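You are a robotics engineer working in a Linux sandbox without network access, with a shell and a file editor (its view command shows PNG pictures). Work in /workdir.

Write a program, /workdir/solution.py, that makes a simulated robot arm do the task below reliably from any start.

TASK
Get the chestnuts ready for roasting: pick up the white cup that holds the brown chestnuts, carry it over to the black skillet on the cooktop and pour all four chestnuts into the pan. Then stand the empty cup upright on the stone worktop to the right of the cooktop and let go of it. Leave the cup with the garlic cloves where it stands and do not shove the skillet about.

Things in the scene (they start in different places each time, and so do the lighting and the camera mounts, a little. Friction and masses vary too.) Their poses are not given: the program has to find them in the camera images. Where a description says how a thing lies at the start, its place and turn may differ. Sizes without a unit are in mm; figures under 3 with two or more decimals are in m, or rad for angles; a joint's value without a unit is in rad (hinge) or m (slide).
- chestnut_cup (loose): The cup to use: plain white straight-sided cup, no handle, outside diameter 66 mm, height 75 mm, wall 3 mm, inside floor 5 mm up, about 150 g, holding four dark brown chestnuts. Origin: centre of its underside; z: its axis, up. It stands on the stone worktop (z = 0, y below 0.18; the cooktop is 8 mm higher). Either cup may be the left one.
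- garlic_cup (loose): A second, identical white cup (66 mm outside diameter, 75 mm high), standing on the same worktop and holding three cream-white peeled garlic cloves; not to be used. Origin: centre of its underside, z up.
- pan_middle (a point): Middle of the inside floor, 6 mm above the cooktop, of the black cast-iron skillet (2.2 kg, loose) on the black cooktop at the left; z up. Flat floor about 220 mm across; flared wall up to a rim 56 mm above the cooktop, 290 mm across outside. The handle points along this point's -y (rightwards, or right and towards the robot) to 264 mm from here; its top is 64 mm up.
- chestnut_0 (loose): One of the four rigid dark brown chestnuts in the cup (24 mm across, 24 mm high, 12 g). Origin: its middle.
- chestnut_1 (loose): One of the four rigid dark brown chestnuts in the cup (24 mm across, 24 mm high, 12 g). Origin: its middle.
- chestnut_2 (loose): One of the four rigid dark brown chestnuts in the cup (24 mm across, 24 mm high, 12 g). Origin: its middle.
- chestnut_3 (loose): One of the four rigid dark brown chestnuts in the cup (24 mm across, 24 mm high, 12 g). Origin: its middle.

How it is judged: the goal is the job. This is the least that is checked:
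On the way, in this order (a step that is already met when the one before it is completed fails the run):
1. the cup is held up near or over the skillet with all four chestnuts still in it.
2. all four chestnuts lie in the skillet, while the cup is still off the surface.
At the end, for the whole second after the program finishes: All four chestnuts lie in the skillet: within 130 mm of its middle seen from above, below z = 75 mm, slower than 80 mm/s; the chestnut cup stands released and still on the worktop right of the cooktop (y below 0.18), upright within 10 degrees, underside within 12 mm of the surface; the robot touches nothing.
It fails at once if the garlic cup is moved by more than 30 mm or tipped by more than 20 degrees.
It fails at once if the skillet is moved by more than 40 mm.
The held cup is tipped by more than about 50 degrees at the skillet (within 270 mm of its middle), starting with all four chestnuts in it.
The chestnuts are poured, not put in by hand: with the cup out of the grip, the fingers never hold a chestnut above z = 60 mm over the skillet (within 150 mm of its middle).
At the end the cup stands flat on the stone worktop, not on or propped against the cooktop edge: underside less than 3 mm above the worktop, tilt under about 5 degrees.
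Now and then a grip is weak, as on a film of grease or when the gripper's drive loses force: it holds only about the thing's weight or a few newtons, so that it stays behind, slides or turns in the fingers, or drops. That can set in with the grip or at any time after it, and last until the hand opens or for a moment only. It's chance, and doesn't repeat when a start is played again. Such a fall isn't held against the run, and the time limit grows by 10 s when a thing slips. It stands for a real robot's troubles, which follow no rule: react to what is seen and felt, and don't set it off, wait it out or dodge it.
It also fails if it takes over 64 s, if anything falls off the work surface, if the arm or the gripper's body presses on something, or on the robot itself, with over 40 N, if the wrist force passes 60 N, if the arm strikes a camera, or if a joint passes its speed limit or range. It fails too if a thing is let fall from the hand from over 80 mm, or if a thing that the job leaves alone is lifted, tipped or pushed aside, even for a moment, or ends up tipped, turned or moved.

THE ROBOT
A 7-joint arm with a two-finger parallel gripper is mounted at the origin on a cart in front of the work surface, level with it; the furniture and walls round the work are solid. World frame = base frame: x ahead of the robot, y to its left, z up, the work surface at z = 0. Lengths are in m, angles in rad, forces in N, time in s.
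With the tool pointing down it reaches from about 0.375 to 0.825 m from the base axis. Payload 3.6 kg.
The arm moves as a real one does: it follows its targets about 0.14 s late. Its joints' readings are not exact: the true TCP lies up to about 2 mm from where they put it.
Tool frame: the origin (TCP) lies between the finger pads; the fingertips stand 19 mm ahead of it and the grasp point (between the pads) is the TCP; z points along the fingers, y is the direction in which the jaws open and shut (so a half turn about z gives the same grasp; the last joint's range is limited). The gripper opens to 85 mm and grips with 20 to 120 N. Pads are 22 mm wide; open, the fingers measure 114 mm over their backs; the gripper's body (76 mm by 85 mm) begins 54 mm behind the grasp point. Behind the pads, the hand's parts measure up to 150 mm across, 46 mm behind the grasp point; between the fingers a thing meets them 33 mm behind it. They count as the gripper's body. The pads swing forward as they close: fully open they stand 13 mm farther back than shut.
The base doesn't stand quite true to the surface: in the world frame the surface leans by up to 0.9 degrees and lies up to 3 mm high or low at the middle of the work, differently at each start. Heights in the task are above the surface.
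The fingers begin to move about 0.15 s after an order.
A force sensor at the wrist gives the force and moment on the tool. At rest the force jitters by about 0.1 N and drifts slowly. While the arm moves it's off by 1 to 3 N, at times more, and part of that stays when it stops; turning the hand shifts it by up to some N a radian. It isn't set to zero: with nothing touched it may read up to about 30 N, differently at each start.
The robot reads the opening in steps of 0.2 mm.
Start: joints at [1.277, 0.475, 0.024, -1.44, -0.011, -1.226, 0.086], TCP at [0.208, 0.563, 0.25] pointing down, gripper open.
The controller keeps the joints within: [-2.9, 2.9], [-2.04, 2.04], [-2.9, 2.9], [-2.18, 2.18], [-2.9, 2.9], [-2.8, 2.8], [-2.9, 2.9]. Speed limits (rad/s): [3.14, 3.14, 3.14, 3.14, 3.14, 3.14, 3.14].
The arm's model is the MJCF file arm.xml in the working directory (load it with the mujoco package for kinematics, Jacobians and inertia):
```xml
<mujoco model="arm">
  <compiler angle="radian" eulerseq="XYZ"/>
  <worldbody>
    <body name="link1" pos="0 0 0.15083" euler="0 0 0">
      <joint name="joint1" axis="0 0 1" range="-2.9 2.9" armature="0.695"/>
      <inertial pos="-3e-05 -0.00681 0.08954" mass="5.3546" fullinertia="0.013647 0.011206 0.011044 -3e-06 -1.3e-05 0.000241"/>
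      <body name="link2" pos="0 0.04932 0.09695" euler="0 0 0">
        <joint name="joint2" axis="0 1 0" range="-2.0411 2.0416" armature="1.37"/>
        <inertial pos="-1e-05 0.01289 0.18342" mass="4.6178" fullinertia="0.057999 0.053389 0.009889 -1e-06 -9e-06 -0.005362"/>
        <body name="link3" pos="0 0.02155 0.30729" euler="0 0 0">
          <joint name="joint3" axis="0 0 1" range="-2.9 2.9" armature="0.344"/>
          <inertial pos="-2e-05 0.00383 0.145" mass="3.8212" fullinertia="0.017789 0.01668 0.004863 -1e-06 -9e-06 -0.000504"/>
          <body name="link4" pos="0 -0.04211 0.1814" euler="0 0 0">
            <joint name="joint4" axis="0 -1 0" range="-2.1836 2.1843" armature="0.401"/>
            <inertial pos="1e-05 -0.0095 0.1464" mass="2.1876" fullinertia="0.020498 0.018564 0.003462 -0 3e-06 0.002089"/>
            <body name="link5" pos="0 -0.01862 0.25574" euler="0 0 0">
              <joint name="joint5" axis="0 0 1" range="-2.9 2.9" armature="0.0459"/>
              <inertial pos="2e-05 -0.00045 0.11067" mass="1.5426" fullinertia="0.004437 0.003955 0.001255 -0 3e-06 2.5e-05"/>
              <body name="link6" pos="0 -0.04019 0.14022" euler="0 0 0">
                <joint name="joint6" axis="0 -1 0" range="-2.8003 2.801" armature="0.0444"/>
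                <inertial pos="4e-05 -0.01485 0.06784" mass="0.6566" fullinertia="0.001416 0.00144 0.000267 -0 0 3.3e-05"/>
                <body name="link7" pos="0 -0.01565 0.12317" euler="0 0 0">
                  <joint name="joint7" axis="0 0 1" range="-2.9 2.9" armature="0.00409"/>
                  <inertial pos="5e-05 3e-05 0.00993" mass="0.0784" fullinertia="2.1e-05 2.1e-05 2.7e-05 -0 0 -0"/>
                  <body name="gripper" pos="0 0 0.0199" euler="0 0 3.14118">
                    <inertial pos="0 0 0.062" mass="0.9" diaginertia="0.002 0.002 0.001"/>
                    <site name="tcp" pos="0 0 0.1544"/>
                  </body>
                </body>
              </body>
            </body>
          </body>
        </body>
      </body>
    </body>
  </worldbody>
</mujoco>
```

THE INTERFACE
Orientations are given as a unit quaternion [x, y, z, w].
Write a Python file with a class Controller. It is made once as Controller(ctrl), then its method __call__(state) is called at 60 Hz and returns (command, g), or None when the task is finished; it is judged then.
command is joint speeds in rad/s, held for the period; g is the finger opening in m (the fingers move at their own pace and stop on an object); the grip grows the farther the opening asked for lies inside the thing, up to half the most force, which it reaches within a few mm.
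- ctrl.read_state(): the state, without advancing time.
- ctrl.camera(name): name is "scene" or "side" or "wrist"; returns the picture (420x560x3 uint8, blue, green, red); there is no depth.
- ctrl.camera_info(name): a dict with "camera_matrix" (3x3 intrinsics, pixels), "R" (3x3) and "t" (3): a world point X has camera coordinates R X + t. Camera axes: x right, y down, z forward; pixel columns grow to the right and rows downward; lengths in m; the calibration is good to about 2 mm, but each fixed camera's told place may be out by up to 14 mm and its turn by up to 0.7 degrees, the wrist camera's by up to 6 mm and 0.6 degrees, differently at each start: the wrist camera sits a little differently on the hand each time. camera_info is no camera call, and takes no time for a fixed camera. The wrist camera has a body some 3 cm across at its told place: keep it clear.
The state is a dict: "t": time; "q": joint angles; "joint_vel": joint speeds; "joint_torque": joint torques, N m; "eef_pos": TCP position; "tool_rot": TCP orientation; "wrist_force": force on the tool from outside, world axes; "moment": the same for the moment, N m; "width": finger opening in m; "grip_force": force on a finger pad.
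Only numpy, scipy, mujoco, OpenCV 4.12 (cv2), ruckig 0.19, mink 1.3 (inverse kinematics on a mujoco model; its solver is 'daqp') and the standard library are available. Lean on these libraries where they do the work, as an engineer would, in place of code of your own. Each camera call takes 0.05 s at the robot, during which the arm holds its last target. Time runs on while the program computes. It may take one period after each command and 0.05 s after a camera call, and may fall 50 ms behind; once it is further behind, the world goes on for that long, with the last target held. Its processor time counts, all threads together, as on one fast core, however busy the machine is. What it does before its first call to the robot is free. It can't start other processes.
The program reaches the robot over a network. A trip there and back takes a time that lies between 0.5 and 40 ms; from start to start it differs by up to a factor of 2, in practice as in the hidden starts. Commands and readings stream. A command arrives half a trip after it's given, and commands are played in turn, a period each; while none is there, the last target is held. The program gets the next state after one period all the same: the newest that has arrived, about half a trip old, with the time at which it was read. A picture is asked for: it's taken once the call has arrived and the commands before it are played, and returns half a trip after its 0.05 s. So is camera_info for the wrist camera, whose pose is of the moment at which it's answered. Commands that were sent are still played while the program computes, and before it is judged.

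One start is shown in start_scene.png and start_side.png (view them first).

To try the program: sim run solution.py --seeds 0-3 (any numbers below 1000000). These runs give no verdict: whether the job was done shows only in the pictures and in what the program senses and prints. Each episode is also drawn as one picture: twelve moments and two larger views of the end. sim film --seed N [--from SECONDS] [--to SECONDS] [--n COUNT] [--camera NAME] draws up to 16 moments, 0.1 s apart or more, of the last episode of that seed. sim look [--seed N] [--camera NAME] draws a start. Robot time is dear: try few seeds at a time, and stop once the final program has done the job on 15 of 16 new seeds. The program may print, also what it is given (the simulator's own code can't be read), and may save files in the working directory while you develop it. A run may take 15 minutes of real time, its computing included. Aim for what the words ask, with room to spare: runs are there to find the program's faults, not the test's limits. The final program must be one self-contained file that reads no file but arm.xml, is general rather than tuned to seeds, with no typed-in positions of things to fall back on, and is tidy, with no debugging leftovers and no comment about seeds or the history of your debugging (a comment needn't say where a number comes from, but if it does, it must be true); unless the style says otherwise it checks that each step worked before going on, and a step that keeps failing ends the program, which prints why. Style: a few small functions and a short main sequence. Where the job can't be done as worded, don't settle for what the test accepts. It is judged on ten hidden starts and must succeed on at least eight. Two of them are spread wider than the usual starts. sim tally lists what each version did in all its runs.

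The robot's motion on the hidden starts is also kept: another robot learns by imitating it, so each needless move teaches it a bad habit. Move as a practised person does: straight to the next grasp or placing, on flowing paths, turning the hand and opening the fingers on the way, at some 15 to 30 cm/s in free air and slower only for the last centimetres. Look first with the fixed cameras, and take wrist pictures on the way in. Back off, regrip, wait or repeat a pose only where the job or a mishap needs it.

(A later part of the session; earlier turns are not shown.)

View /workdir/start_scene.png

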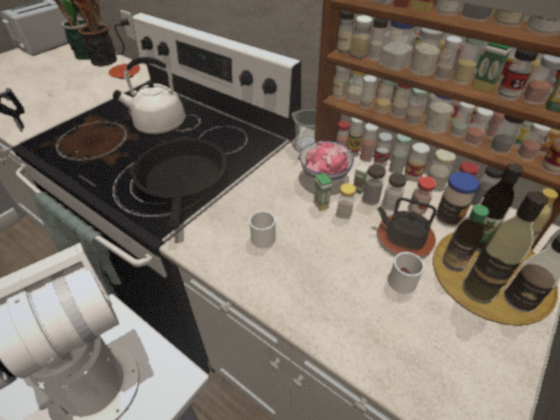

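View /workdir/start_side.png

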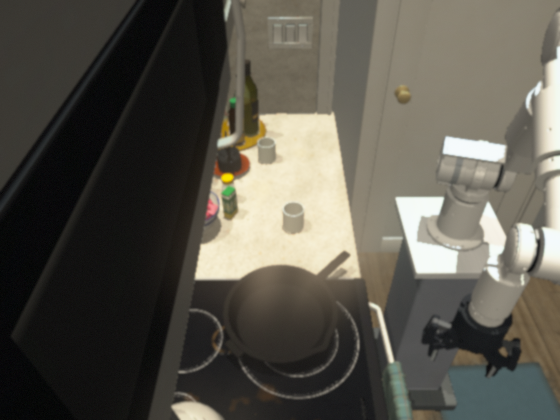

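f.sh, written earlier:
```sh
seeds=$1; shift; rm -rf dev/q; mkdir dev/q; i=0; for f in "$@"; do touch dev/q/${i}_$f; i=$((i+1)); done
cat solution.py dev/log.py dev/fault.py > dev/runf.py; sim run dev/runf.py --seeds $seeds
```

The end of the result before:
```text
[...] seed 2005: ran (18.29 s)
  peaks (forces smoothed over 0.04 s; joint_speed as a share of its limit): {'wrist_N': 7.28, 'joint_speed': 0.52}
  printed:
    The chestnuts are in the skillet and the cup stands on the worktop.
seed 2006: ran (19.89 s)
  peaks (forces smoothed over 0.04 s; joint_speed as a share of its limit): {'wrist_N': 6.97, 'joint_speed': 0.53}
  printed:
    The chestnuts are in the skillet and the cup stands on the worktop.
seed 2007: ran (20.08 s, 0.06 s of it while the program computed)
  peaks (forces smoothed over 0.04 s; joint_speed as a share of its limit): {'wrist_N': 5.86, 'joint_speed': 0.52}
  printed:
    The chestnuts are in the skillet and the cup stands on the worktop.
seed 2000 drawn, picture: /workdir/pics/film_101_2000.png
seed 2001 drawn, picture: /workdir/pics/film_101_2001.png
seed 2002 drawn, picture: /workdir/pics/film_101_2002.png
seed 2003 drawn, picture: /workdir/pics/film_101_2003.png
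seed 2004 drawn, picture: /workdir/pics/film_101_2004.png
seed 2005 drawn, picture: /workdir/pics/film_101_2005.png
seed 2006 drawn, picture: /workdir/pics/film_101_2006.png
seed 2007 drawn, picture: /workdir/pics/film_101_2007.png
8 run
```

```bash
cd /workdir; sim film --seed 2000 --from 6.4 --to 10.2 --n 16 --camera wrist; cp pics/part_*_2000.png dev/t2.png; bash dev/f.sh 2000 | grep -v drawn; python - <<'E'
import pickle,numpy as np,glob
np.set_printoptions(precision=2,suppress=True,linewidth=200)
n=len(glob.glob('dev/r*.pkl'))
for i in range(n):
  L=pickle.load(open(f'dev/r{i}.pkl','rb'));V=np.array([s['joint_vel'] for s in L['st']]);t=[s['t'] for s in L['st']]
  from scipy.signal import medfilt
  R=V-medfilt(V,(7,1));k,j=np.unravel_index(abs(R).argmax(),R.shape)
  if abs(R).max()>.25: print(i,round(t[k],2),j,R[k,j].round(2),V[k,j].round(2),L['pose'][k][2:6],round(L['st'][k]['grip_force']),L['cmd'][k][1])
E
```

View /workdir/dev/t2.png

```text
picture: /workdir/pics/part_3_2000.png
seed 2000: ran (14.66 s)
  peaks (forces smoothed over 0.04 s; joint_speed as a share of its limit): {'wrist_N': 7.77, 'joint_speed': 0.48}
  printed:
    FAULT None
      standing [ 0.451  -0.0085  0.0764] 1.0
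       mouth 1.00  hold [ 21.0885 -19.5985  34.3798]
       mouth 1.00  hold [ 22.2886 -19.4956  33.3861]
       mouth 1.00  hold [ 22.1977 -19.6318  33.4385]
       mouth 0.84   mouth 1.00  hold [ 21.9278 -20.043   35.0393]
      standing [ 0.4503 -0.0048  0.0779] 0.99
    The chestnuts are in the skillet and the cup stands on the worktop.
    log 49
1 run
1 5.01 6 0.55 0.55 [0.05 0.9  0.49 0.  ] 1 0.056
4 5.58 2 -0.27 -0.27 [0.15 1.44 0.49 0.  ] 67 0.056
5 4.89 6 0.77 0.77 [0.05 0.72 0.49 0.  ] 2 0.056
7 5.3 6 -1.03 -1.04 [0.05 0.43 0.49 0.  ] 74 0.056
8 4.4 6 0.33 0.34 [ 0.05 -1.42  0.49 -0.  ] 21 0.056
10 8.23 6 -0.41 -0.41 [ 0.05 -1.56  0.49  0.  ] 6 0.056
11 25.36 4 0.53 0.61 [0.07 1.95 2.06 0.  ] 2 0.085
12 4.21 6 0.37 0.36 [0.04 1.19 0.49 0.  ] 1 0.056
15 14.57 6 0.28 2.66 [0.19 0.81 1.44 0.  ] 0 0.085
16 4.29 6 0.27 0.27 [0.04 1.08 0.58 0.  ] 18 0.056
17 13.11 6 -1.39 -1.39 [0.06 1.98 0.49 0.  ] 40 0.056
18 34.58 4 -0.42 -0.42 [0.05 2.94 2.06 0.  ] 69 0.056
20 14.51 6 -0.71 -0.71 [0.05 0.57 0.49 0.  ] 58 0.056
22 13.25 6 -0.72 -1.06 [ 0.12 -0.77  0.25 -2.58] 3 0.064615
23 14.59 6 0.52 2.89 [0.19 0.77 1.45 0.  ] 0 0.085
24 37.05 6 -0.55 -0.53 [ 0.04 -1.21  0.49  0.  ] 3 0.056
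27 12.18 6 0.62 0.62 [0.05 0.25 0.49 0.  ] 2 0.056
28 4.58 6 -1.48 -1.55 [ 0.07 -1.86  0.49  0.  ] 37 0.056
30 5.32 6 0.72 0.72 [0.05 0.65 0.49 0.  ] 1 0.056
32 5.6 6 -0.39 -0.38 [ 0.04 -1.64  0.49  0.  ] 5 0.056
33 12.62 6 -0.27 -0.24 [ 0.04 -1.88  0.54  0.  ] 66 0.056
34 4.27 6 -0.4 -0.4 [ 0.04 -1.05  0.49  0.  ] 2 0.056
38 4.25 6 0.42 0.42 [ 0.04 -1.21  0.49  0.  ] 0 0.056
39 15.26 6 1.77 1.69 [ 0.14 -1.42  0.51  0.  ] 69 0.056
40 8.24 6 -0.56 -1.32 [ 0.12 -0.67  0.27 -2.55] 3 0.056
41 5.83 6 0.72 0.73 [0.04 0.47 0.49 0.  ] 17 0.056
42 15.89 6 -0.58 -2.3 [0.14 1.81 0.44 0.6 ] 2 0.056
45 25.82 6 0.34 0.32 [0.05 0.4  0.5  0.  ] 66 0.056
46 9.24 6 -0.8 -0.05 [ 0.12 -0.67  0.29 -2.31] 81 0.056
47 3.57 2 -0.25 -0.27 [0.15 0.96 0.49 0.  ] 0 0.085
48 9.89 6 -0.34 -0.34 [ 0.05 -1.79  0.49  0.  ] 1 0.056
49 4.09 6 0.82 0.81 [ 0.05 -1.68  0.58  0.  ] 71 0.056
```

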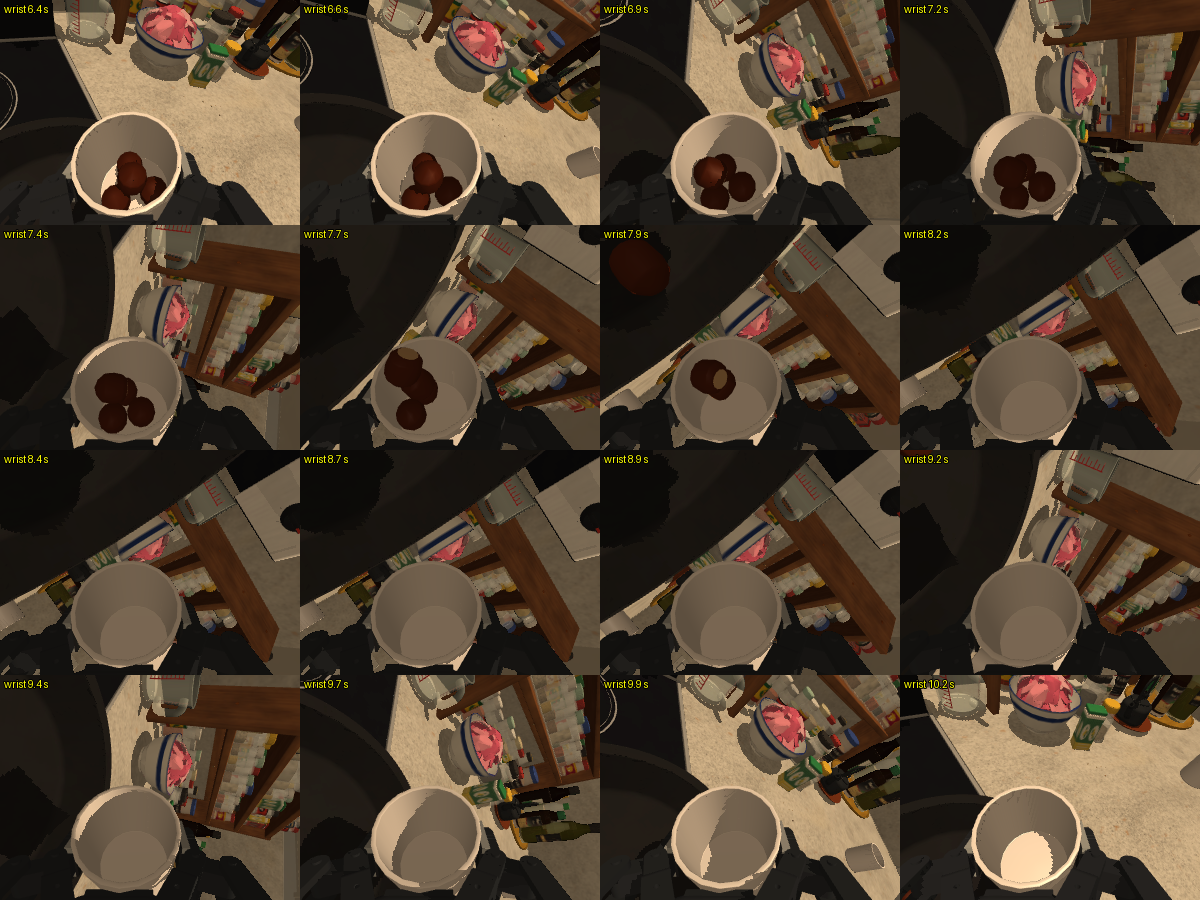

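```bash
cd /workdir && sim run solution.py --seeds 2008-2015 2>&1 | tail -80
```

```bash
cd /workdir && cat solution.py
```

```text
seed 2008: ran (20.12 s)
  peaks (forces smoothed over 0.04 s; joint_speed as a share of its limit): {'wrist_N': 7.51, 'joint_speed': 0.53}
  printed:
    The chestnuts are in the skillet and the cup stands on the worktop.
seed 2009: ran (17.47 s)
  peaks (forces smoothed over 0.04 s; joint_speed as a share of its limit): {'wrist_N': 6.81, 'joint_speed': 0.5}
  printed:
    The chestnuts are in the skillet and the cup stands on the worktop.
seed 2010: ran (20.02 s, 0.07 s of it while the program computed)
  peaks (forces smoothed over 0.04 s; joint_speed as a share of its limit): {'wrist_N': 7.7, 'joint_speed': 0.52}
  printed:
    The cup shifted in the fingers or did not empty: taking it anew.
    The chestnuts are in the skillet and the cup stands on the worktop.
seed 2011: ran (36.01 s, 0.34 s of it while the program computed)
  peaks (forces smoothed over 0.04 s; joint_speed as a share of its limit): {'wrist_N': 11.93, 'joint_speed': 0.71}
  printed:
    The cup shifted in the fingers or did not empty: taking it anew.
    At 18.3 s the cup does not stand where it was put: trying again.
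    The chestnuts are in the skillet and the cup stands on the worktop.
seed 2012: ran (15.34 s)
  peaks (forces smoothed over 0.04 s; joint_speed as a share of its limit): {'wrist_N': 7.1, 'joint_speed': 0.5}
  printed:
    The chestnuts are in the skillet and the cup stands on the worktop.
seed 2013: ran (16.61 s)
  peaks (forces smoothed over 0.04 s; joint_speed as a share of its limit): {'wrist_N': 6.36, 'joint_speed': 0.5}
  printed:
    The chestnuts are in the skillet and the cup stands on the worktop.
seed 2014: ran (15.52 s, 0.08 s of it while the program computed)
  peaks (forces smoothed over 0.04 s; joint_speed as a share of its limit): {'wrist_N': 6.26, 'joint_speed': 0.48}
  printed:
    The chestnuts are in the skillet and the cup stands on the worktop.
seed 2015: ran (18.43 s, 0.06 s of it while the program computed)
  peaks (forces smoothed over 0.04 s; joint_speed as a share of its limit): {'wrist_N': 8.31, 'joint_speed': 0.53}
  printed:
    The chestnuts are in the skillet and the cup stands on the worktop.
seed 2008 drawn, picture: /workdir/pics/film_110_2008.png
seed 2009 drawn, picture: /workdir/pics/film_110_2009.png
seed 2010 drawn, picture: /workdir/pics/film_110_2010.png
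seed 2011 drawn, picture: /workdir/pics/film_110_2011.png
seed 2012 drawn, picture: /workdir/pics/film_110_2012.png
seed 2013 drawn, picture: /workdir/pics/film_110_2013.png
seed 2014 drawn, picture: /workdir/pics/film_110_2014.png
seed 2015 drawn, picture: /workdir/pics/film_110_2015.png
8 run
```

```text
"""Pour the chestnuts from their cup into the skillet and stand the cup back on the worktop.

The hand comes in slanted and takes the cup round its side, which leaves the mouth free and in sight
of the wrist camera; it pours by rolling the wrist. Steps are generators that yield once a period.
"""
from collections import deque, namedtuple

import cv2
import mink
import mujoco
import numpy as np
import ruckig
from scipy.spatial.transform import Rotation

DT, ARM_LAG, CAMERA_TIME = 1 / 60, 0.165, 0.05
UP = np.array([0., 0., 1.])

CUP_R, CUP_H, RIM_R = 0.033, 0.075, 0.0315
PAN_R, PAN_FLOOR_Z, PAN_RIM_Z, HANDLE_REACH, HANDLE_Z = 0.145, 0.014, 0.064, 0.264, 0.072
COOKTOP_Y, COOKTOP_Z = 0.19, 0.008

OPEN, SQUEEZE = 0.085, 0.056          # finger openings asked for
EMPTY_WIDTH, FIRM_GRIP = 0.059, 20    # narrower than this, the cup is gone; N on a pad in a sound grip
GRIP_DEPTH = 0.027                    # from the rim down to the pads
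SLANTS = np.radians([28, 33, 38, 45, 52])   # of the fingers below level, when they hold the cup upright
CARRY_Z = 0.18                        # of the rim, so that the cup's underside clears the other cup
LOOK_Z = 0.19                         # of the TCP pointing down, so that the wrist stays under the microwave
BROWN = 0.22                          # redness that only chestnuts give a cup's mouth in a wrist picture
SEATED = 0.63                         # rim score of a cup that sits in the hand as expected, in poor light
SHOULDER, WRIST_LENGTH = np.array([0, 0, 0.248]), 0.297
HAND_BOXES = np.array([               # centre and half sizes in the tool frame
    [0, 0, -0.009, 0.014, 0.060, 0.021],            # fingers
    [0, 0, -0.062, 0.020, 0.075, 0.032],            # knuckles
    [0, 0, -0.105, 0.040, 0.045, 0.051],            # gripper's body
    [0, 0, -0.200, 0.048, 0.048, 0.045],            # last links
    [0, 0, -0.300, 0.070, 0.110, 0.060],            # wrist
    [0.082, 0.013, -0.124, 0.025, 0.025, 0.025]])   # camera

# A pose is the TCP, the fingers' heading, their pitch below level, the roll about them, and joint 3.
X, Y, Z, YAW, PITCH, ROLL, SWIVEL = range(7)
Cup = namedtuple('Cup', 'rim axis')      # middle of the mouth and unit axis, in the world
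Move = namedtuple('Move', 'change bow profile t')
Hold = namedtuple('Hold', 'x z slant')   # middle of the mouth and lean of the cup, in the tool frame


class Mishap(Exception):
    """A step did not work: the cup has to be taken anew."""


class Failure(Exception):
    """The job cannot go on."""


# ---------------------------------------------------------------- geometry

def grid(*axes):
    return np.stack(np.meshgrid(*axes, indexing='ij'), -1)


def span(half, step):
    return np.arange(-half, half + step / 2, step)


def unit(vectors):
    return vectors / np.linalg.norm(vectors, axis=-1, keepdims=True)


def heading(angle):
    return np.stack([np.cos(angle), np.sin(angle), 0 * angle], -1)


def spokes(count):
    return heading(np.arange(count) * 2 * np.pi / count)


def bearing(point):
    return np.arctan2(point[..., Y], point[..., X])


def apart(a, b):
    """Distance seen from above."""
    return np.linalg.norm(a[..., :2] - b[..., :2], axis=-1)


def best(candidates, scores):
    return candidates.reshape(-1, candidates.shape[-1])[scores.argmax()]


def peak(candidates, scores):
    """The middle of the candidates that score about best."""
    return np.average(candidates, 0, np.exp((scores - scores.max()) / 0.01))


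def moved(pose, by):
    return np.r_[pose[:3] + by, pose[3:]]


def hand_rotation(pose):
    level = np.array([[0., 0, 1], [0, -1, 0], [1, 0, 0]])   # fingers ahead, camera on top
    return Rotation.from_euler('ZYX', pose[..., YAW:SWIVEL]).as_matrix() @ level


def hand_side(pose):
    """+1 if the fingers point to the left of the line from the base, -1 if to the right."""
    return np.copysign(1, pose[YAW] - bearing(pose))


def wrist_point(pose):
    return pose[..., :3] - WRIST_LENGTH * hand_rotation(pose)[..., 2]


def spare_reach(pose):
    """How much nearer the wrist may come to the shoulder before a joint is at its limit."""
    nearest = np.where(pose[..., YAW] < bearing(pose), 0.515, 0.47)
    return np.linalg.norm(wrist_point(pose) - SHOULDER, axis=-1) - nearest


def planned_hold(slant):
    return Hold(GRIP_DEPTH * np.cos(slant), -GRIP_DEPTH * np.sin(slant) - 0.0045, slant)


def hand_pose(rim, hold, yaw, pitch):
    """The pose that has a held cup's mouth at rim. A swivelled elbow keeps joint 7 off its limit."""
    pose = np.r_[rim, yaw, pitch, 0, -0.3 * (yaw < bearing(rim))]
    return moved(pose, -hand_rotation(pose) @ [hold.x, 0, hold.z])


def floor_height(points, pan):
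    return np.where(apart(points, pan) < PAN_R, PAN_FLOOR_Z, COOKTOP_Z * (points[..., Y] > COOKTOP_Y))


def clearance(poses, points):
    local = (points - poses[:, None, :3]) @ hand_rotation(poses)
    outside = np.abs(local[:, :, None] - HAND_BOXES[:, :3]) - HAND_BOXES[:, 3:]
    return (np.linalg.norm(np.maximum(outside, 0), axis=-1) + np.minimum(outside.max(-1), 0)).min((1, 2))


def choose_stance(rim, obstacles, slants, side=0):
    """Yaw and slant for a cup standing at rim: clear of obstacles, flat, and well within reach."""
    turn, slant = grid(np.radians(np.r_[-120:-55:5, 50:125:5]), slants).reshape(-1, 2).T
    poses = np.zeros((len(turn), 7))
    poses[:, :3], poses[:, YAW], poses[:, PITCH] = rim - GRIP_DEPTH * UP, bearing(rim) + turn, slant
    wrist, spare = wrist_point(poses), spare_reach(poses)
    cost = 3 * slant + 3 * abs(spare - 0.03) - 0.5 * wrist[:, Y] - side * np.sign(turn)
    cost += 300 * np.maximum(-spare, 0) + 100 * np.maximum(0.03 - clearance(poses, obstacles), 0)
    cost += 100 * np.maximum(wrist[:, X] - 0.56, 0)   # keep the wrist from the crowded back of the worktop
    return poses[cost.argmin(), YAW:ROLL]


# ---------------------------------------------------------------- vision

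class View:
    """A picture with the pose of its camera, to be sampled at points in space."""

    def __init__(self, image, K, R, t):
        self.image, self.K, self.R, self.t, self.eye = image, K, R, t, -R.T @ t
        self.gray = np.log(cv2.cvtColor(image, cv2.COLOR_BGR2GRAY).astype(np.float32) + 12)

    def sample(self, points, image=None):
        image = self.gray if image is None else image
        u = points @ (self.K @ self.R).T + self.K @ self.t
        uv = (u[..., :2] / u[..., 2:]).astype(np.float32).reshape(-1, points.shape[-2], 2)
        values = [cv2.remap(image, uv[i:i + 30000], None, cv2.INTER_LINEAR, borderMode=cv2.BORDER_REPLICATE)
                  for i in range(0, len(uv), 30000)]
        return np.concatenate(values).reshape(points.shape[:-1] + image.shape[2:])


def ring_map(view, xs, ys, z, radius, gap, step):
    """For each point of a level grid: how much a light ring round it stands out, up to 1."""
    m = int((radius + gap) / step) + 2
    points = grid(*(np.arange(a - m * step, b + m * step, step) for a, b in (xs, ys)), [z])[:, :, 0]
    top = view.sample(points)

    def shifted(offset):
        i, j = np.round(offset[:2] / step).astype(int)
        return top[m + i:i - m, m + j:j - m]

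    def lighter(ray, by):
        return np.clip((shifted(ray * radius) - shifted(ray * (radius + by))) / 0.04, -1, 1)

    return points[m:-m, m:-m], sum(2 * lighter(ray, -gap) + lighter(ray, gap) for ray in spokes(32)) / 96


def rim_scores(view, middles, rays, gap):
    """How well each circle fits a cup's rim: unlike both its sides, and mostly lighter than the inside wall."""
    inner, rim, outer = (view.sample(middles[:, None] + (RIM_R + d) * rays) for d in (-gap, 0, gap))
    inside = np.clip((rim - inner) / 0.08, -1, 1)
    return (2 * np.maximum(inside, -0.4 * inside) + np.minimum(abs(rim - outer) / 0.08, 1)).mean(1) / 3


def cup_frame(view, middles, axes):
    """For cups seen from the side: the axis towards the end in sight, the direction across, and radial ones."""
    sight = unit(view.eye - middles)
    axes = axes * np.sign((sight * axes).sum(-1, keepdims=True))
    across = unit(np.cross(axes, sight))
    cos, sin = spokes(16).T[:2, :, None]
    return axes, across, cos * across + sin * np.cross(across, axes)


def outline_scores(view, middles, axes, gap, plain=0.5):
    """How well a cup with each middle and axis fits the picture: edges on its outline, none along its wall."""
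    middles = middles[:, None]
    axes, across, rays = cup_frame(view, middles, axes[:, None])
    normals = unit(np.cross(np.cross(axes, rays), view.eye - middles))
    along = np.linspace(-0.4, 0.4, 6)[:, None] * CUP_H * axes
    edges = [(along + CUP_R * across, across), (along - CUP_R * across, across),
             (CUP_H / 2 * axes + CUP_R * rays, normals), (-CUP_H / 2 * axes + CUP_R * rays[:, :9], normals[:, :9])]
    steps = np.hstack([view.sample(middles + points + gap * normal) - view.sample(middles + points - gap * normal)
                       for points, normal in edges])
    wall = view.sample(middles[:, None] + CUP_R * rays[:, 2:7:2, None] + 0.8 * along[:, None])
    speckled = np.minimum(abs(np.diff(wall)) / 0.025, 1).mean((1, 2))
    return np.minimum(abs(steps) / 0.1, 1).mean(1) - plain * speckled


def standing_scores(view, rims, rings, gap, count):
    """The rims with the best rings, and their scores as upright cups: in some light a ring alone misleads."""
    top = np.argsort(rings, axis=None)[-count:]
    rims, rings = rims.reshape(-1, 3)[top], rings.ravel()[top]
    return rims, outline_scores(view, rims - CUP_H / 2 * UP, UP + 0 * rims, gap, plain=1.3) + 0.6 * rings


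def redness(view, middle, rays):
    """Of the reddest patch in a cup's mouth, above the mouth's usual colour."""
    bgr = view.sample(middle + np.linspace(0.002, 0.028, 27)[:, None, None] * rays, view.image) + 5.
    red = np.sort(np.log(bgr[..., 2] / bgr[..., 1]), axis=None)
    return red[-15:].mean() - red[len(red) // 4]


def find_cups(view):
    """Both rims in the scene picture, the likelier chestnut cup first (a far cup may hide its contents)."""
    points, rings = ring_map(view, (0.32, 0.68), (-0.52, 0.16), CUP_H, RIM_R, 0.005, 0.002)
    points, scores = standing_scores(view, points, rings, 0.004, 8000)
    first = best(points, scores)
    second = best(points, np.where(apart(points, first) > 2 * CUP_R, scores, -np.inf))
    return sorted([first, second], key=lambda rim: -redness(view, rim, spokes(64)) - 0.2 * apart(rim, view.eye))


def find_pan(views):
    """The middle of the skillet's rim in each view. The skillet hides the cooktop's white burner marks."""
    disc = cv2.getStructuringElement(cv2.MORPH_ELLIPSE, (77, 77)).astype(np.float32)
    maps = []
    for view in views:
        points, rings = ring_map(view, (0.36, 0.70), (0.18, 0.60), PAN_RIM_Z, PAN_R - 0.011, 0.01, 0.003)
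        marks = cv2.morphologyEx(view.gray, cv2.MORPH_TOPHAT, np.ones((7, 7), np.uint8)) > 0.35
        maps.append(rings - 8 * cv2.filter2D(view.sample(points, np.float32(marks)), -1, disc / disc.sum()))
    agreed = sum(cv2.dilate(scores, np.ones((17, 17), np.uint8)) + 0.01 * scores for scores in maps)
    if agreed.max() < 0.5:
        raise Failure('the skillet is not to be seen')
    near = np.abs(points - best(points, agreed)).max(-1) < 0.028
    return [best(points, np.where(near, scores, -np.inf)) for scores in maps]


def find_handle(views, middles):
    """The direction from the skillet's middle in which a bar stands out from both its sides."""
    angles = np.radians(np.arange(-200, -70, 2.))
    along, across = heading(angles)[:, None], heading(angles + np.pi / 2)[:, None]
    scores = 0
    for view, middle in zip(views, middles):
        bar = middle + along * np.linspace(0.16, 0.25, 16)[:, None]
        left, right = (view.sample(bar) - view.sample(bar + offset * across) for offset in (-0.018, 0.018))
        scores += ((left * right > 0) * np.minimum(np.minimum(abs(left), abs(right)), 0.15)).mean(1)
    return best(along, scores)


def find_pads(view):
    """How far the open pads' dark faces appear shifted in the tool frame: the wrist camera's error."""
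    faces = (-OPEN / 2, OPEN / 2)
    edges = [([x, y, z], [np.sign(x), 0, 0]) for y in faces for x in (-0.011, 0.011) for z in span(0.01, 0.004) - 0.012]
    edges += [([x, y, 0.006], [0, 0, 1]) for y in faces for x in span(0.006, 0.003)]
    points, outward = np.array(edges).transpose(1, 0, 2)
    shift = np.zeros(3)
    for half, step in ((0.008, 0.001), (0.0015, 0.0003)):
        shifts = shift + grid(*[span(half, step)] * 3).reshape(-1, 1, 3)
        outside, inside = (view.sample(shifts + points + d * step * outward) for d in (1.3, -1.3))
        shift = best(shifts, np.clip(outside - inside, -0.6, 0.6).mean(1))
    return shift


def find_standing_cup(view, near, reach, pan, avoid):
    """An upright cup in a wrist picture, within reach of a point and away from another, or None."""
    floors = [-0.009, 0, 0.009] + [0.018] * int(apart(near, pan) < PAN_R + reach)
    xs, ys = ((c - reach, c + reach) for c in near[:2])
    maps = [ring_map(view, xs, ys, CUP_H + floor, RIM_R, 0.004, 0.0015) for floor in floors]
    points, rings = map(np.array, zip(*maps))
    rings[apart(points, avoid) < 1.5 * CUP_R] = -1
    rim = best(*standing_scores(view, points, rings, 0.003, 600))
    steps = grid(span(0.002, 0.0005), span(0.002, 0.0005), span(0.008, 0.002)).reshape(-1, 3)
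    middles = rim + steps * [1, 1, 0] + steps[:, Z:] * (view.eye - rim) / (view.eye - rim)[Z]
    scores = rim_scores(view, middles, spokes(48), 0.002)
    return Cup(peak(middles, scores), UP) if scores.max() > 0.7 else None


def find_lying_cup(view, near, reach, pan, avoid):
    """A cup on its side in a wrist picture, within reach of a point and away from another, or None."""
    guesses = grid(near[X] + span(reach, 0.006), near[Y] + span(reach, 0.006), [0], span(1.5, 0.2)).reshape(-1, 4)
    guesses = guesses[apart(guesses, avoid) > 2 * CUP_R]
    guesses[:, Z] = CUP_R + floor_height(guesses, pan)
    guess = best(guesses, outline_scores(view, guesses[:, :3], heading(guesses[:, 3]), 0.004))
    guesses = guess + grid(*[span(0.006, 0.0015)] * 2, span(0.012, 0.004), span(0.2, 0.05)).reshape(-1, 4)
    scores = outline_scores(view, guesses[:, :3], heading(guesses[:, 3]), 0.0015)
    if scores.max() < 0.62:
        return None
    *middle, angle = peak(guesses, scores)
    # The end in sight is the base if it is evenly lit, and else the mouth.
    axis, _, rays = cup_frame(view, np.array(middle), heading(angle))
    end = view.sample(middle + CUP_H / 2 * axis + np.linspace(0.005, 0.023, 6)[:, None, None] * rays)
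    axis = -axis if np.ptp(np.percentile(end, [15, 85])) < 0.03 else axis
    return Cup(middle + CUP_H / 2 * axis, axis)


def mouth_in_hand(holds):
    """Middles and radial directions of held cups' mouths, in the tool frame."""
    x, z, slant = np.atleast_2d(holds).T[:, :, None]
    cos, sin = spokes(32).T[:2]
    return np.c_[x, 0 * x, z], np.stack([cos * np.sin(slant), sin + 0 * slant, cos * np.cos(slant)], -1)
< truncated lines 316-406 >
...ed, np.abs(change[3:]).max() / turn, 0.05)
        request, profile = ruckig.InputParameter(1), ruckig.Trajectory(1)
        request.current_position, request.target_position = [0.], [1.]
        request.max_velocity, request.max_acceleration = [rate], [2 * rate / ramp]
        request.max_jerk = [4 * rate / ramp ** 2]
        ruckig.Ruckig(1).calculate(request, profile)
        self.moves.append(Move(change, bow, profile, 0.))
        self.goal = goal

    def halt(self):
        """Stop where the hand now is, which is a little short of its target."""
        self.moves, self.goal = [], self.pose
        self.go(np.r_[self.state['eef_pos'], self.pose[3:]], ramp=0.1)

    def until(self, left=0., guard=np.inf, grip=0.):
        """Move until only so many seconds are left.

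        Stops and returns True if the wrist force changes by guard, or the force on the pads falls below grip.
        """
        free = self.state['wrist_force']
        while any(move.profile.duration - move.t > left for move in self.moves):
            if self.holding and self.state['width'] < EMPTY_WIDTH:
                raise Mishap('the cup slipped out of the fingers')
            if np.linalg.norm(self.state['wrist_force'] - free) > guard or self.state['grip_force'] < grip:
                self.halt()
                return True
            yield
        return False

    def wait(self, seconds, done=lambda state: False):
        end = self.state['t'] + seconds
        while self.state['t'] < end and not done(self.state):
            yield

    def let_go(self):
        self.opening, self.holding = OPEN, False
        yield from self.wait(1, lambda state: state['width'] > 0.076)

    def command(self):
        self.moves = [move._replace(t=move.t + DT) for move in self.moves if move.t + DT < move.profile.duration]
        self.pose = self.goal
        for move in self.moves:
            done = move.profile.at_time(move.t)[0][0]
            self.pose = self.pose + (1 - done) * (4 * done * move.bow - move.change)
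        turn = mink.SO3.from_matrix(hand_rotation(self.pose))
        self.hand_task.set_target(mink.SE3.from_rotation_and_translation(turn, self.pose[:3]))
        self.elbow_task.set_target(np.full(7, self.pose[SWIVEL]))
        speeds = mink.solve_ik(self.joints, [self.hand_task, self.elbow_task], DT, 'daqp', 1e-6, limits=self.limits)
        self.joints.integrate_inplace(speeds, DT)
        # Slow joints are trimmed towards where they should be by now.
        self.sent.append((self.state['t'], self.joints.q))
        due = next(q for t, q in self.sent if t > self.state['t'] - ARM_LAG)
        trim = 2.5 * np.clip(due - self.state['q'], -0.006, 0.006) * (abs(self.state['joint_vel']) < 0.2)
        return speeds + trim, self.opening

    def fixed_view(self, name):
        info = self.ctrl.camera_info(name)
        return View(self.ctrl.camera(name), info['camera_matrix'], info['R'], info['t'])

    def hand_view(self):
        """A wrist picture in the tool frame."""
        return View(self.ctrl.camera('wrist'), *self.mount)

    def wrist_view(self):
        """A wrist picture in the world frame; it shows the moment at which the camera call began."""
        before, image, after = self.ctrl.read_state(), self.ctrl.camera('wrist'), self.ctrl.read_state()
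        early = CAMERA_TIME / max(after['t'] - before['t'], CAMERA_TIME)
        tool = Rotation.from_quat([before['tool_rot'], after['tool_rot']]).mean([early, 1 - early])
        K, turn, shift = self.mount
        R = turn @ tool.as_matrix().T
        return View(image, K, R, shift - R @ (early * before['eef_pos'] + (1 - early) * after['eef_pos']))


# ---------------------------------------------------------------- the job

class Kitchen:
    """What is known of the scene, first from the fixed cameras."""

    def __init__(self, arm):
        views = [arm.fixed_view('scene'), arm.fixed_view('side')]
        rim, self.garlic = find_cups(views[0])
        middles = find_pan(views)
        self.pan, self.handle = np.mean(middles, 0), find_handle(views, middles)
        self.cup = Cup(rim, UP)   # where the chestnut cup was last seen; None if it has to be looked for
        self.home = None          # where its rim was when it was first taken
        self.hold = None
        self.poured = False

    def obstacles(self):
        garlic = self.garlic + CUP_R * spokes(12)
        handle = self.pan + np.outer(np.linspace(PAN_R, HANDLE_REACH, 6), self.handle) + (HANDLE_Z - PAN_RIM_Z) * UP
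        return np.vstack([garlic, garlic - CUP_H / 2 * UP, self.pan + PAN_R * spokes(36), handle])


def is_upright(cup):
    return cup.axis[Z] > 0.5


def backed_off(pose, share=1.):
    return moved(pose, share * (0.085 * UP - 0.068 * hand_rotation(pose)[:, 2] * [1, 1, 0]))


def swing(arm, goal):
    """Start towards goal; by way of pointing straight down where the wrist would else pass its singularity."""
    if hand_side(goal) != hand_side(arm.goal) or max(goal[PITCH], arm.goal[PITCH]) > 1.4:
        if abs(arm.goal[PITCH] - np.pi / 2) > 0.01:
            arm.go(np.r_[arm.goal[:2], LOOK_Z, arm.goal[YAW], np.pi / 2, 0, 0], turn=0.9)
        yield from arm.until()
        # Pointing down, yaw and roll are the same turn: start with the goal's yaw and let the roll unwind.
        change = goal[YAW] - bearing(goal) + bearing(arm.goal) - arm.goal[YAW]
        arm.goal = arm.goal + [0, 0, 0, change, 0, change, 0]
    halfway = (arm.goal + goal) / 2
    outwards = 1.1 * max(-spare_reach(halfway), 0) * heading(bearing(wrist_point(halfway)))
    arm.go(goal, turn=1.3, bow=moved(np.zeros(7), outwards))


def search(arm, kitchen):
    """Look down from above the hand for a cup that fell or isn't where it was thought to be."""
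    lost = arm.goal
    arm.go(moved(lost, (LOOK_Z - lost[Z]) * UP))
    yield from arm.until(0.4)
    for x, y in ((0, 0), (-0.13, 0), (-0.05, -0.14), (-0.05, 0.14)):
        near = np.array([np.clip(lost[X] + x, 0.4, 0.6), lost[Y] + y, LOOK_Z])
        arm.go(np.r_[near, lost[YAW], np.pi / 2, 0, 0], turn=1.1)
        yield from arm.until()
        yield from arm.wait(0.2)
        view = arm.wrist_view()
        for find in (find_standing_cup, find_lying_cup):
            kitchen.cup = find(view, near, 0.16, kitchen.pan, kitchen.garlic)
            if kitchen.cup:
                return
    raise Failure('the cup is not to be seen standing or lying near the hand')


def approach(arm, kitchen):
    """Bring the open hand close to the cup and look at it on the way in. Returns the grasp pose."""
    for _ in range(3):
        if kitchen.cup is None:
            yield from search(arm, kitchen)
        cup = kitchen.cup
        if is_upright(cup):
            yaw, slant = choose_stance(cup.rim, kitchen.obstacles(), SLANTS)
            pitch, find, middle = slant, find_standing_cup, cup.rim
        else:
            turn = np.clip(bearing(Rotation.from_rotvec(-bearing(cup.rim) * UP).apply(cup.axis)), -2.6, 2.6)
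            yaw, slant = bearing(cup.rim) + turn, SLANTS[0]
            pitch, find, middle = slant + np.pi / 2, find_lying_cup, cup.rim - CUP_H / 2 * cup.axis
        kitchen.hold = planned_hold(slant)
        grasp = hand_pose(cup.rim, kitchen.hold, yaw, pitch)
        yield from swing(arm, backed_off(grasp, 1.35))
        yield from arm.until(0.45)
        arm.go(backed_off(grasp, 0.7), speed=0.16)
        yield from arm.until(0.3)
        view = arm.wrist_view()
        seen = kitchen.cup = find(view, middle, 0.05, kitchen.pan, kitchen.garlic)
        if seen is None or seen.axis @ cup.axis < 0.95:
            continue
        if kitchen.home is None and is_upright(seen):
            error = (seen.rim - cup.rim) * [1, 1, 0]   # the scene camera's; the skillet was seen by two cameras
            kitchen.garlic, kitchen.pan = kitchen.garlic + error, kitchen.pan + error / 2
            if redness(view, seen.rim, spokes(64)) < BROWN:
                kitchen.cup, kitchen.garlic = Cup(kitchen.garlic, UP), seen.rim
                continue
        grasp = hand_pose(seen.rim, kitchen.hold, yaw, pitch)
        if is_upright(seen):
            return grasp
        inwards = unit(np.cross(UP, seen.axis) * (np.cross(UP, seen.axis) @ (kitchen.pan - seen.rim)))
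        return moved(grasp, 0.004 * (inwards + UP))   # a fallen cup tends to lie against the skillet's wall
    raise Failure('no cup with chestnuts could be made out from close by')


def check_grip(arm, kitchen):
    """Measure anew how the cup sits in the hand. True if the grip is firm and the cup has not shifted."""
    before, now = kitchen.hold, find_hold(arm.hand_view(), kitchen.hold)
    kitchen.hold = now or before
    return bool(now and arm.state['grip_force'] > FIRM_GRIP
                and np.hypot(now.x - before.x, now.z - before.z) < 0.009 and abs(now.slant - before.slant) < 0.18)


def pick_up(arm, kitchen):
    """Take the cup and lift it. True if it came up firmly held."""
    grasp = yield from approach(arm, kitchen)
    arm.go(backed_off(grasp, 0.7), ramp=0.25)   # line up before the fingers reach the rim
    arm.go(grasp, speed=0.14 if is_upright(kitchen.cup) else 0.06)
    if (yield from arm.until(0.05, guard=10)):
        if np.linalg.norm(arm.goal[:3] - grasp[:3]) > 0.013:
            raise Mishap('the hand met something on its way to the cup')
        grasp = arm.goal
    arm.opening = SQUEEZE
    yield from arm.wait(0.7, lambda state: state['grip_force'] > FIRM_GRIP)
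    yield from arm.wait(0.05)
    hold = find_hold(arm.hand_view(), kitchen.hold) or kitchen.hold
    if arm.state['grip_force'] < FIRM_GRIP or arm.state['width'] < EMPTY_WIDTH:
        raise Mishap('the fingers did not get a firm grip')
    arm.holding, kitchen.hold = True, hold
    rim = grasp[:3] + hand_rotation(grasp) @ [hold.x, 0, hold.z]
    if kitchen.home is None:
        kitchen.home = rim
    arm.go(moved(grasp, (CARRY_Z - rim[Z]) * UP), speed=0.22)
    weak = yield from arm.until(0.42, grip=FIRM_GRIP)
    return not weak and check_grip(arm, kitchen)


def pour(arm, kitchen):
    """Carry the cup to the skillet and, if it is still firmly held, tip it until it is empty."""
    side = hand_side(arm.goal)
    yaw = bearing(kitchen.pan) + side * 1.25
    rim = np.r_[kitchen.pan[:2], CARRY_Z] + 0.052 * heading(yaw + side * 0.55)   # they fall back towards the hand
    over = hand_pose(rim, kitchen.hold, yaw, kitchen.hold.slant)
    yield from swing(arm, over)
    weak = yield from arm.until(0.3, grip=FIRM_GRIP)
    if weak or not check_grip(arm, kitchen):
        return
    flat = np.clip(np.radians(35) - 0.7 * kitchen.hold.slant, 0.1, 0.3)
    for pitch, roll in ((flat, 148), (0.1, 162), (0.1, 135), (0.05, 168)):
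        tipped = np.r_[over[:PITCH], pitch, side * np.radians(roll), over[SWIVEL]]
        camera = hand_rotation(tipped) @ HAND_BOXES[-1, :3]
        tipped[Z] = max(PAN_RIM_Z + 0.022 - camera[Z], 0.12)   # low, with the camera above the rim
        arm.go(tipped, ramp=0.7)
        yield from arm.until()
        yield from arm.wait(0.25)
        view = arm.hand_view()
        seated = fit_mouth(view, kitchen.hold)[1] > SEATED
        kitchen.poured = seated and not holds_chestnuts(view, kitchen.hold)
        if kitchen.poured or not seated:
            break
    arm.go(over, turn=1.7)
    yield from arm.until(0.7 if seated else 0)
    if not seated:
        check_grip(arm, kitchen)


def put_down(arm, kitchen):
    """Stand the cup where it was first taken, let go, back off and see that it stands. True if it looks empty."""
    def standing():
        return hand_pose(kitchen.home, kitchen.hold, yaw, np.clip(kitchen.hold.slant, 0.35, 2.1))

    yaw, _ = choose_stance(kitchen.home, kitchen.obstacles(), [max(kitchen.hold.slant, 0.35)], hand_side(arm.goal))
    if apart(arm.goal, standing()) > 0.02 or abs(arm.goal[PITCH] - standing()[PITCH]) > 0.3:
        yield from swing(arm, moved(standing(), (CARRY_Z - kitchen.home[Z]) * UP))
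        yield from arm.until(0.42)
    else:
        yaw = arm.goal[YAW]
    hold = find_hold(arm.hand_view(), kitchen.hold)
    kitchen.hold = hold or kitchen.hold
    free = arm.state['wrist_force'][Z]
    last = np.clip(arm.goal[Z] - standing()[Z], 0, 0.012 if hold else 0.05)   # the stretch to be taken slowly
    arm.go(moved(standing(), last * UP), speed=0.2)
    touched = yield from arm.until(0.25, guard=10)
    if not touched:
        arm.go(standing(), speed=0.04, ramp=0.3)
        touched = yield from arm.until(guard=8)
        yield from arm.wait(0.2, lambda state: state['wrist_force'][Z] - free > 3)
    if not touched and arm.state['wrist_force'][Z] - free < 2:
        arm.go(moved(standing(), -0.015 * UP), speed=0.015, ramp=0.1)
        yield from arm.until(guard=3)
    kitchen.cup = Cup(kitchen.home, UP)
    yield from arm.let_go()
    arm.go(backed_off(arm.goal), speed=0.2)
    yield from arm.until()
    view = arm.wrist_view()
    kitchen.cup = find_standing_cup(view, kitchen.home, 0.05, kitchen.pan, kitchen.garlic)
    if kitchen.cup is None:
        raise Mishap('the cup does not stand where it was put')
    return redness(view, kitchen.cup.rim, spokes(64)) < BROWN


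def recover(arm, kitchen):
    """Open the hand and draw it back. A cup lost away from where it stood has to be looked for."""
    arm.halt()
    if kitchen.cup and (apart(arm.pose, kitchen.cup.rim) > 0.05 or not is_upright(kitchen.cup)):
        kitchen.cup = None
    yield from arm.let_go()
    if arm.goal[Z] < 0.1:
        arm.go(backed_off(arm.goal), speed=0.2)
        yield from arm.until(0.2)


def job(arm):
    arm.begin()
    kitchen = Kitchen(arm)
    for _ in range(5):
        try:
            firm = yield from pick_up(arm, kitchen)
            if firm and not kitchen.poured:
                yield from pour(arm, kitchen)
            empty = yield from put_down(arm, kitchen)
            count = count_chestnuts(arm.fixed_view('side'), kitchen.pan)
            if empty and count >= 4:
                print('The chestnuts are in the skillet and the cup stands on the worktop.')
                return
            if empty and kitchen.poured:
                raise Failure(f'the cup is empty and put down, but only {count} chestnuts show in the skillet')
            kitchen.poured = False
            print('The cup shifted in the fingers or did not empty: taking it anew.')
        except Mishap as reason:
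            print(f'At {arm.state["t"]:.1f} s {reason}: trying again.')
            yield from recover(arm, kitchen)
    raise Failure('five tries with the cup all went wrong')


class Controller:
    def __init__(self, ctrl):
        self.arm = Arm(ctrl)
        self.job = job(self.arm)

    def __call__(self, state):
        self.arm.state = state
        try:
            next(self.job)
        except StopIteration:
            return None
        except Failure as reason:
            print(f'Giving up: {reason}.')
            return None
        return self.arm.command()
```

View /workdir/pics/film_110_2011.png

View /workdir/pics/film_110_2010.png

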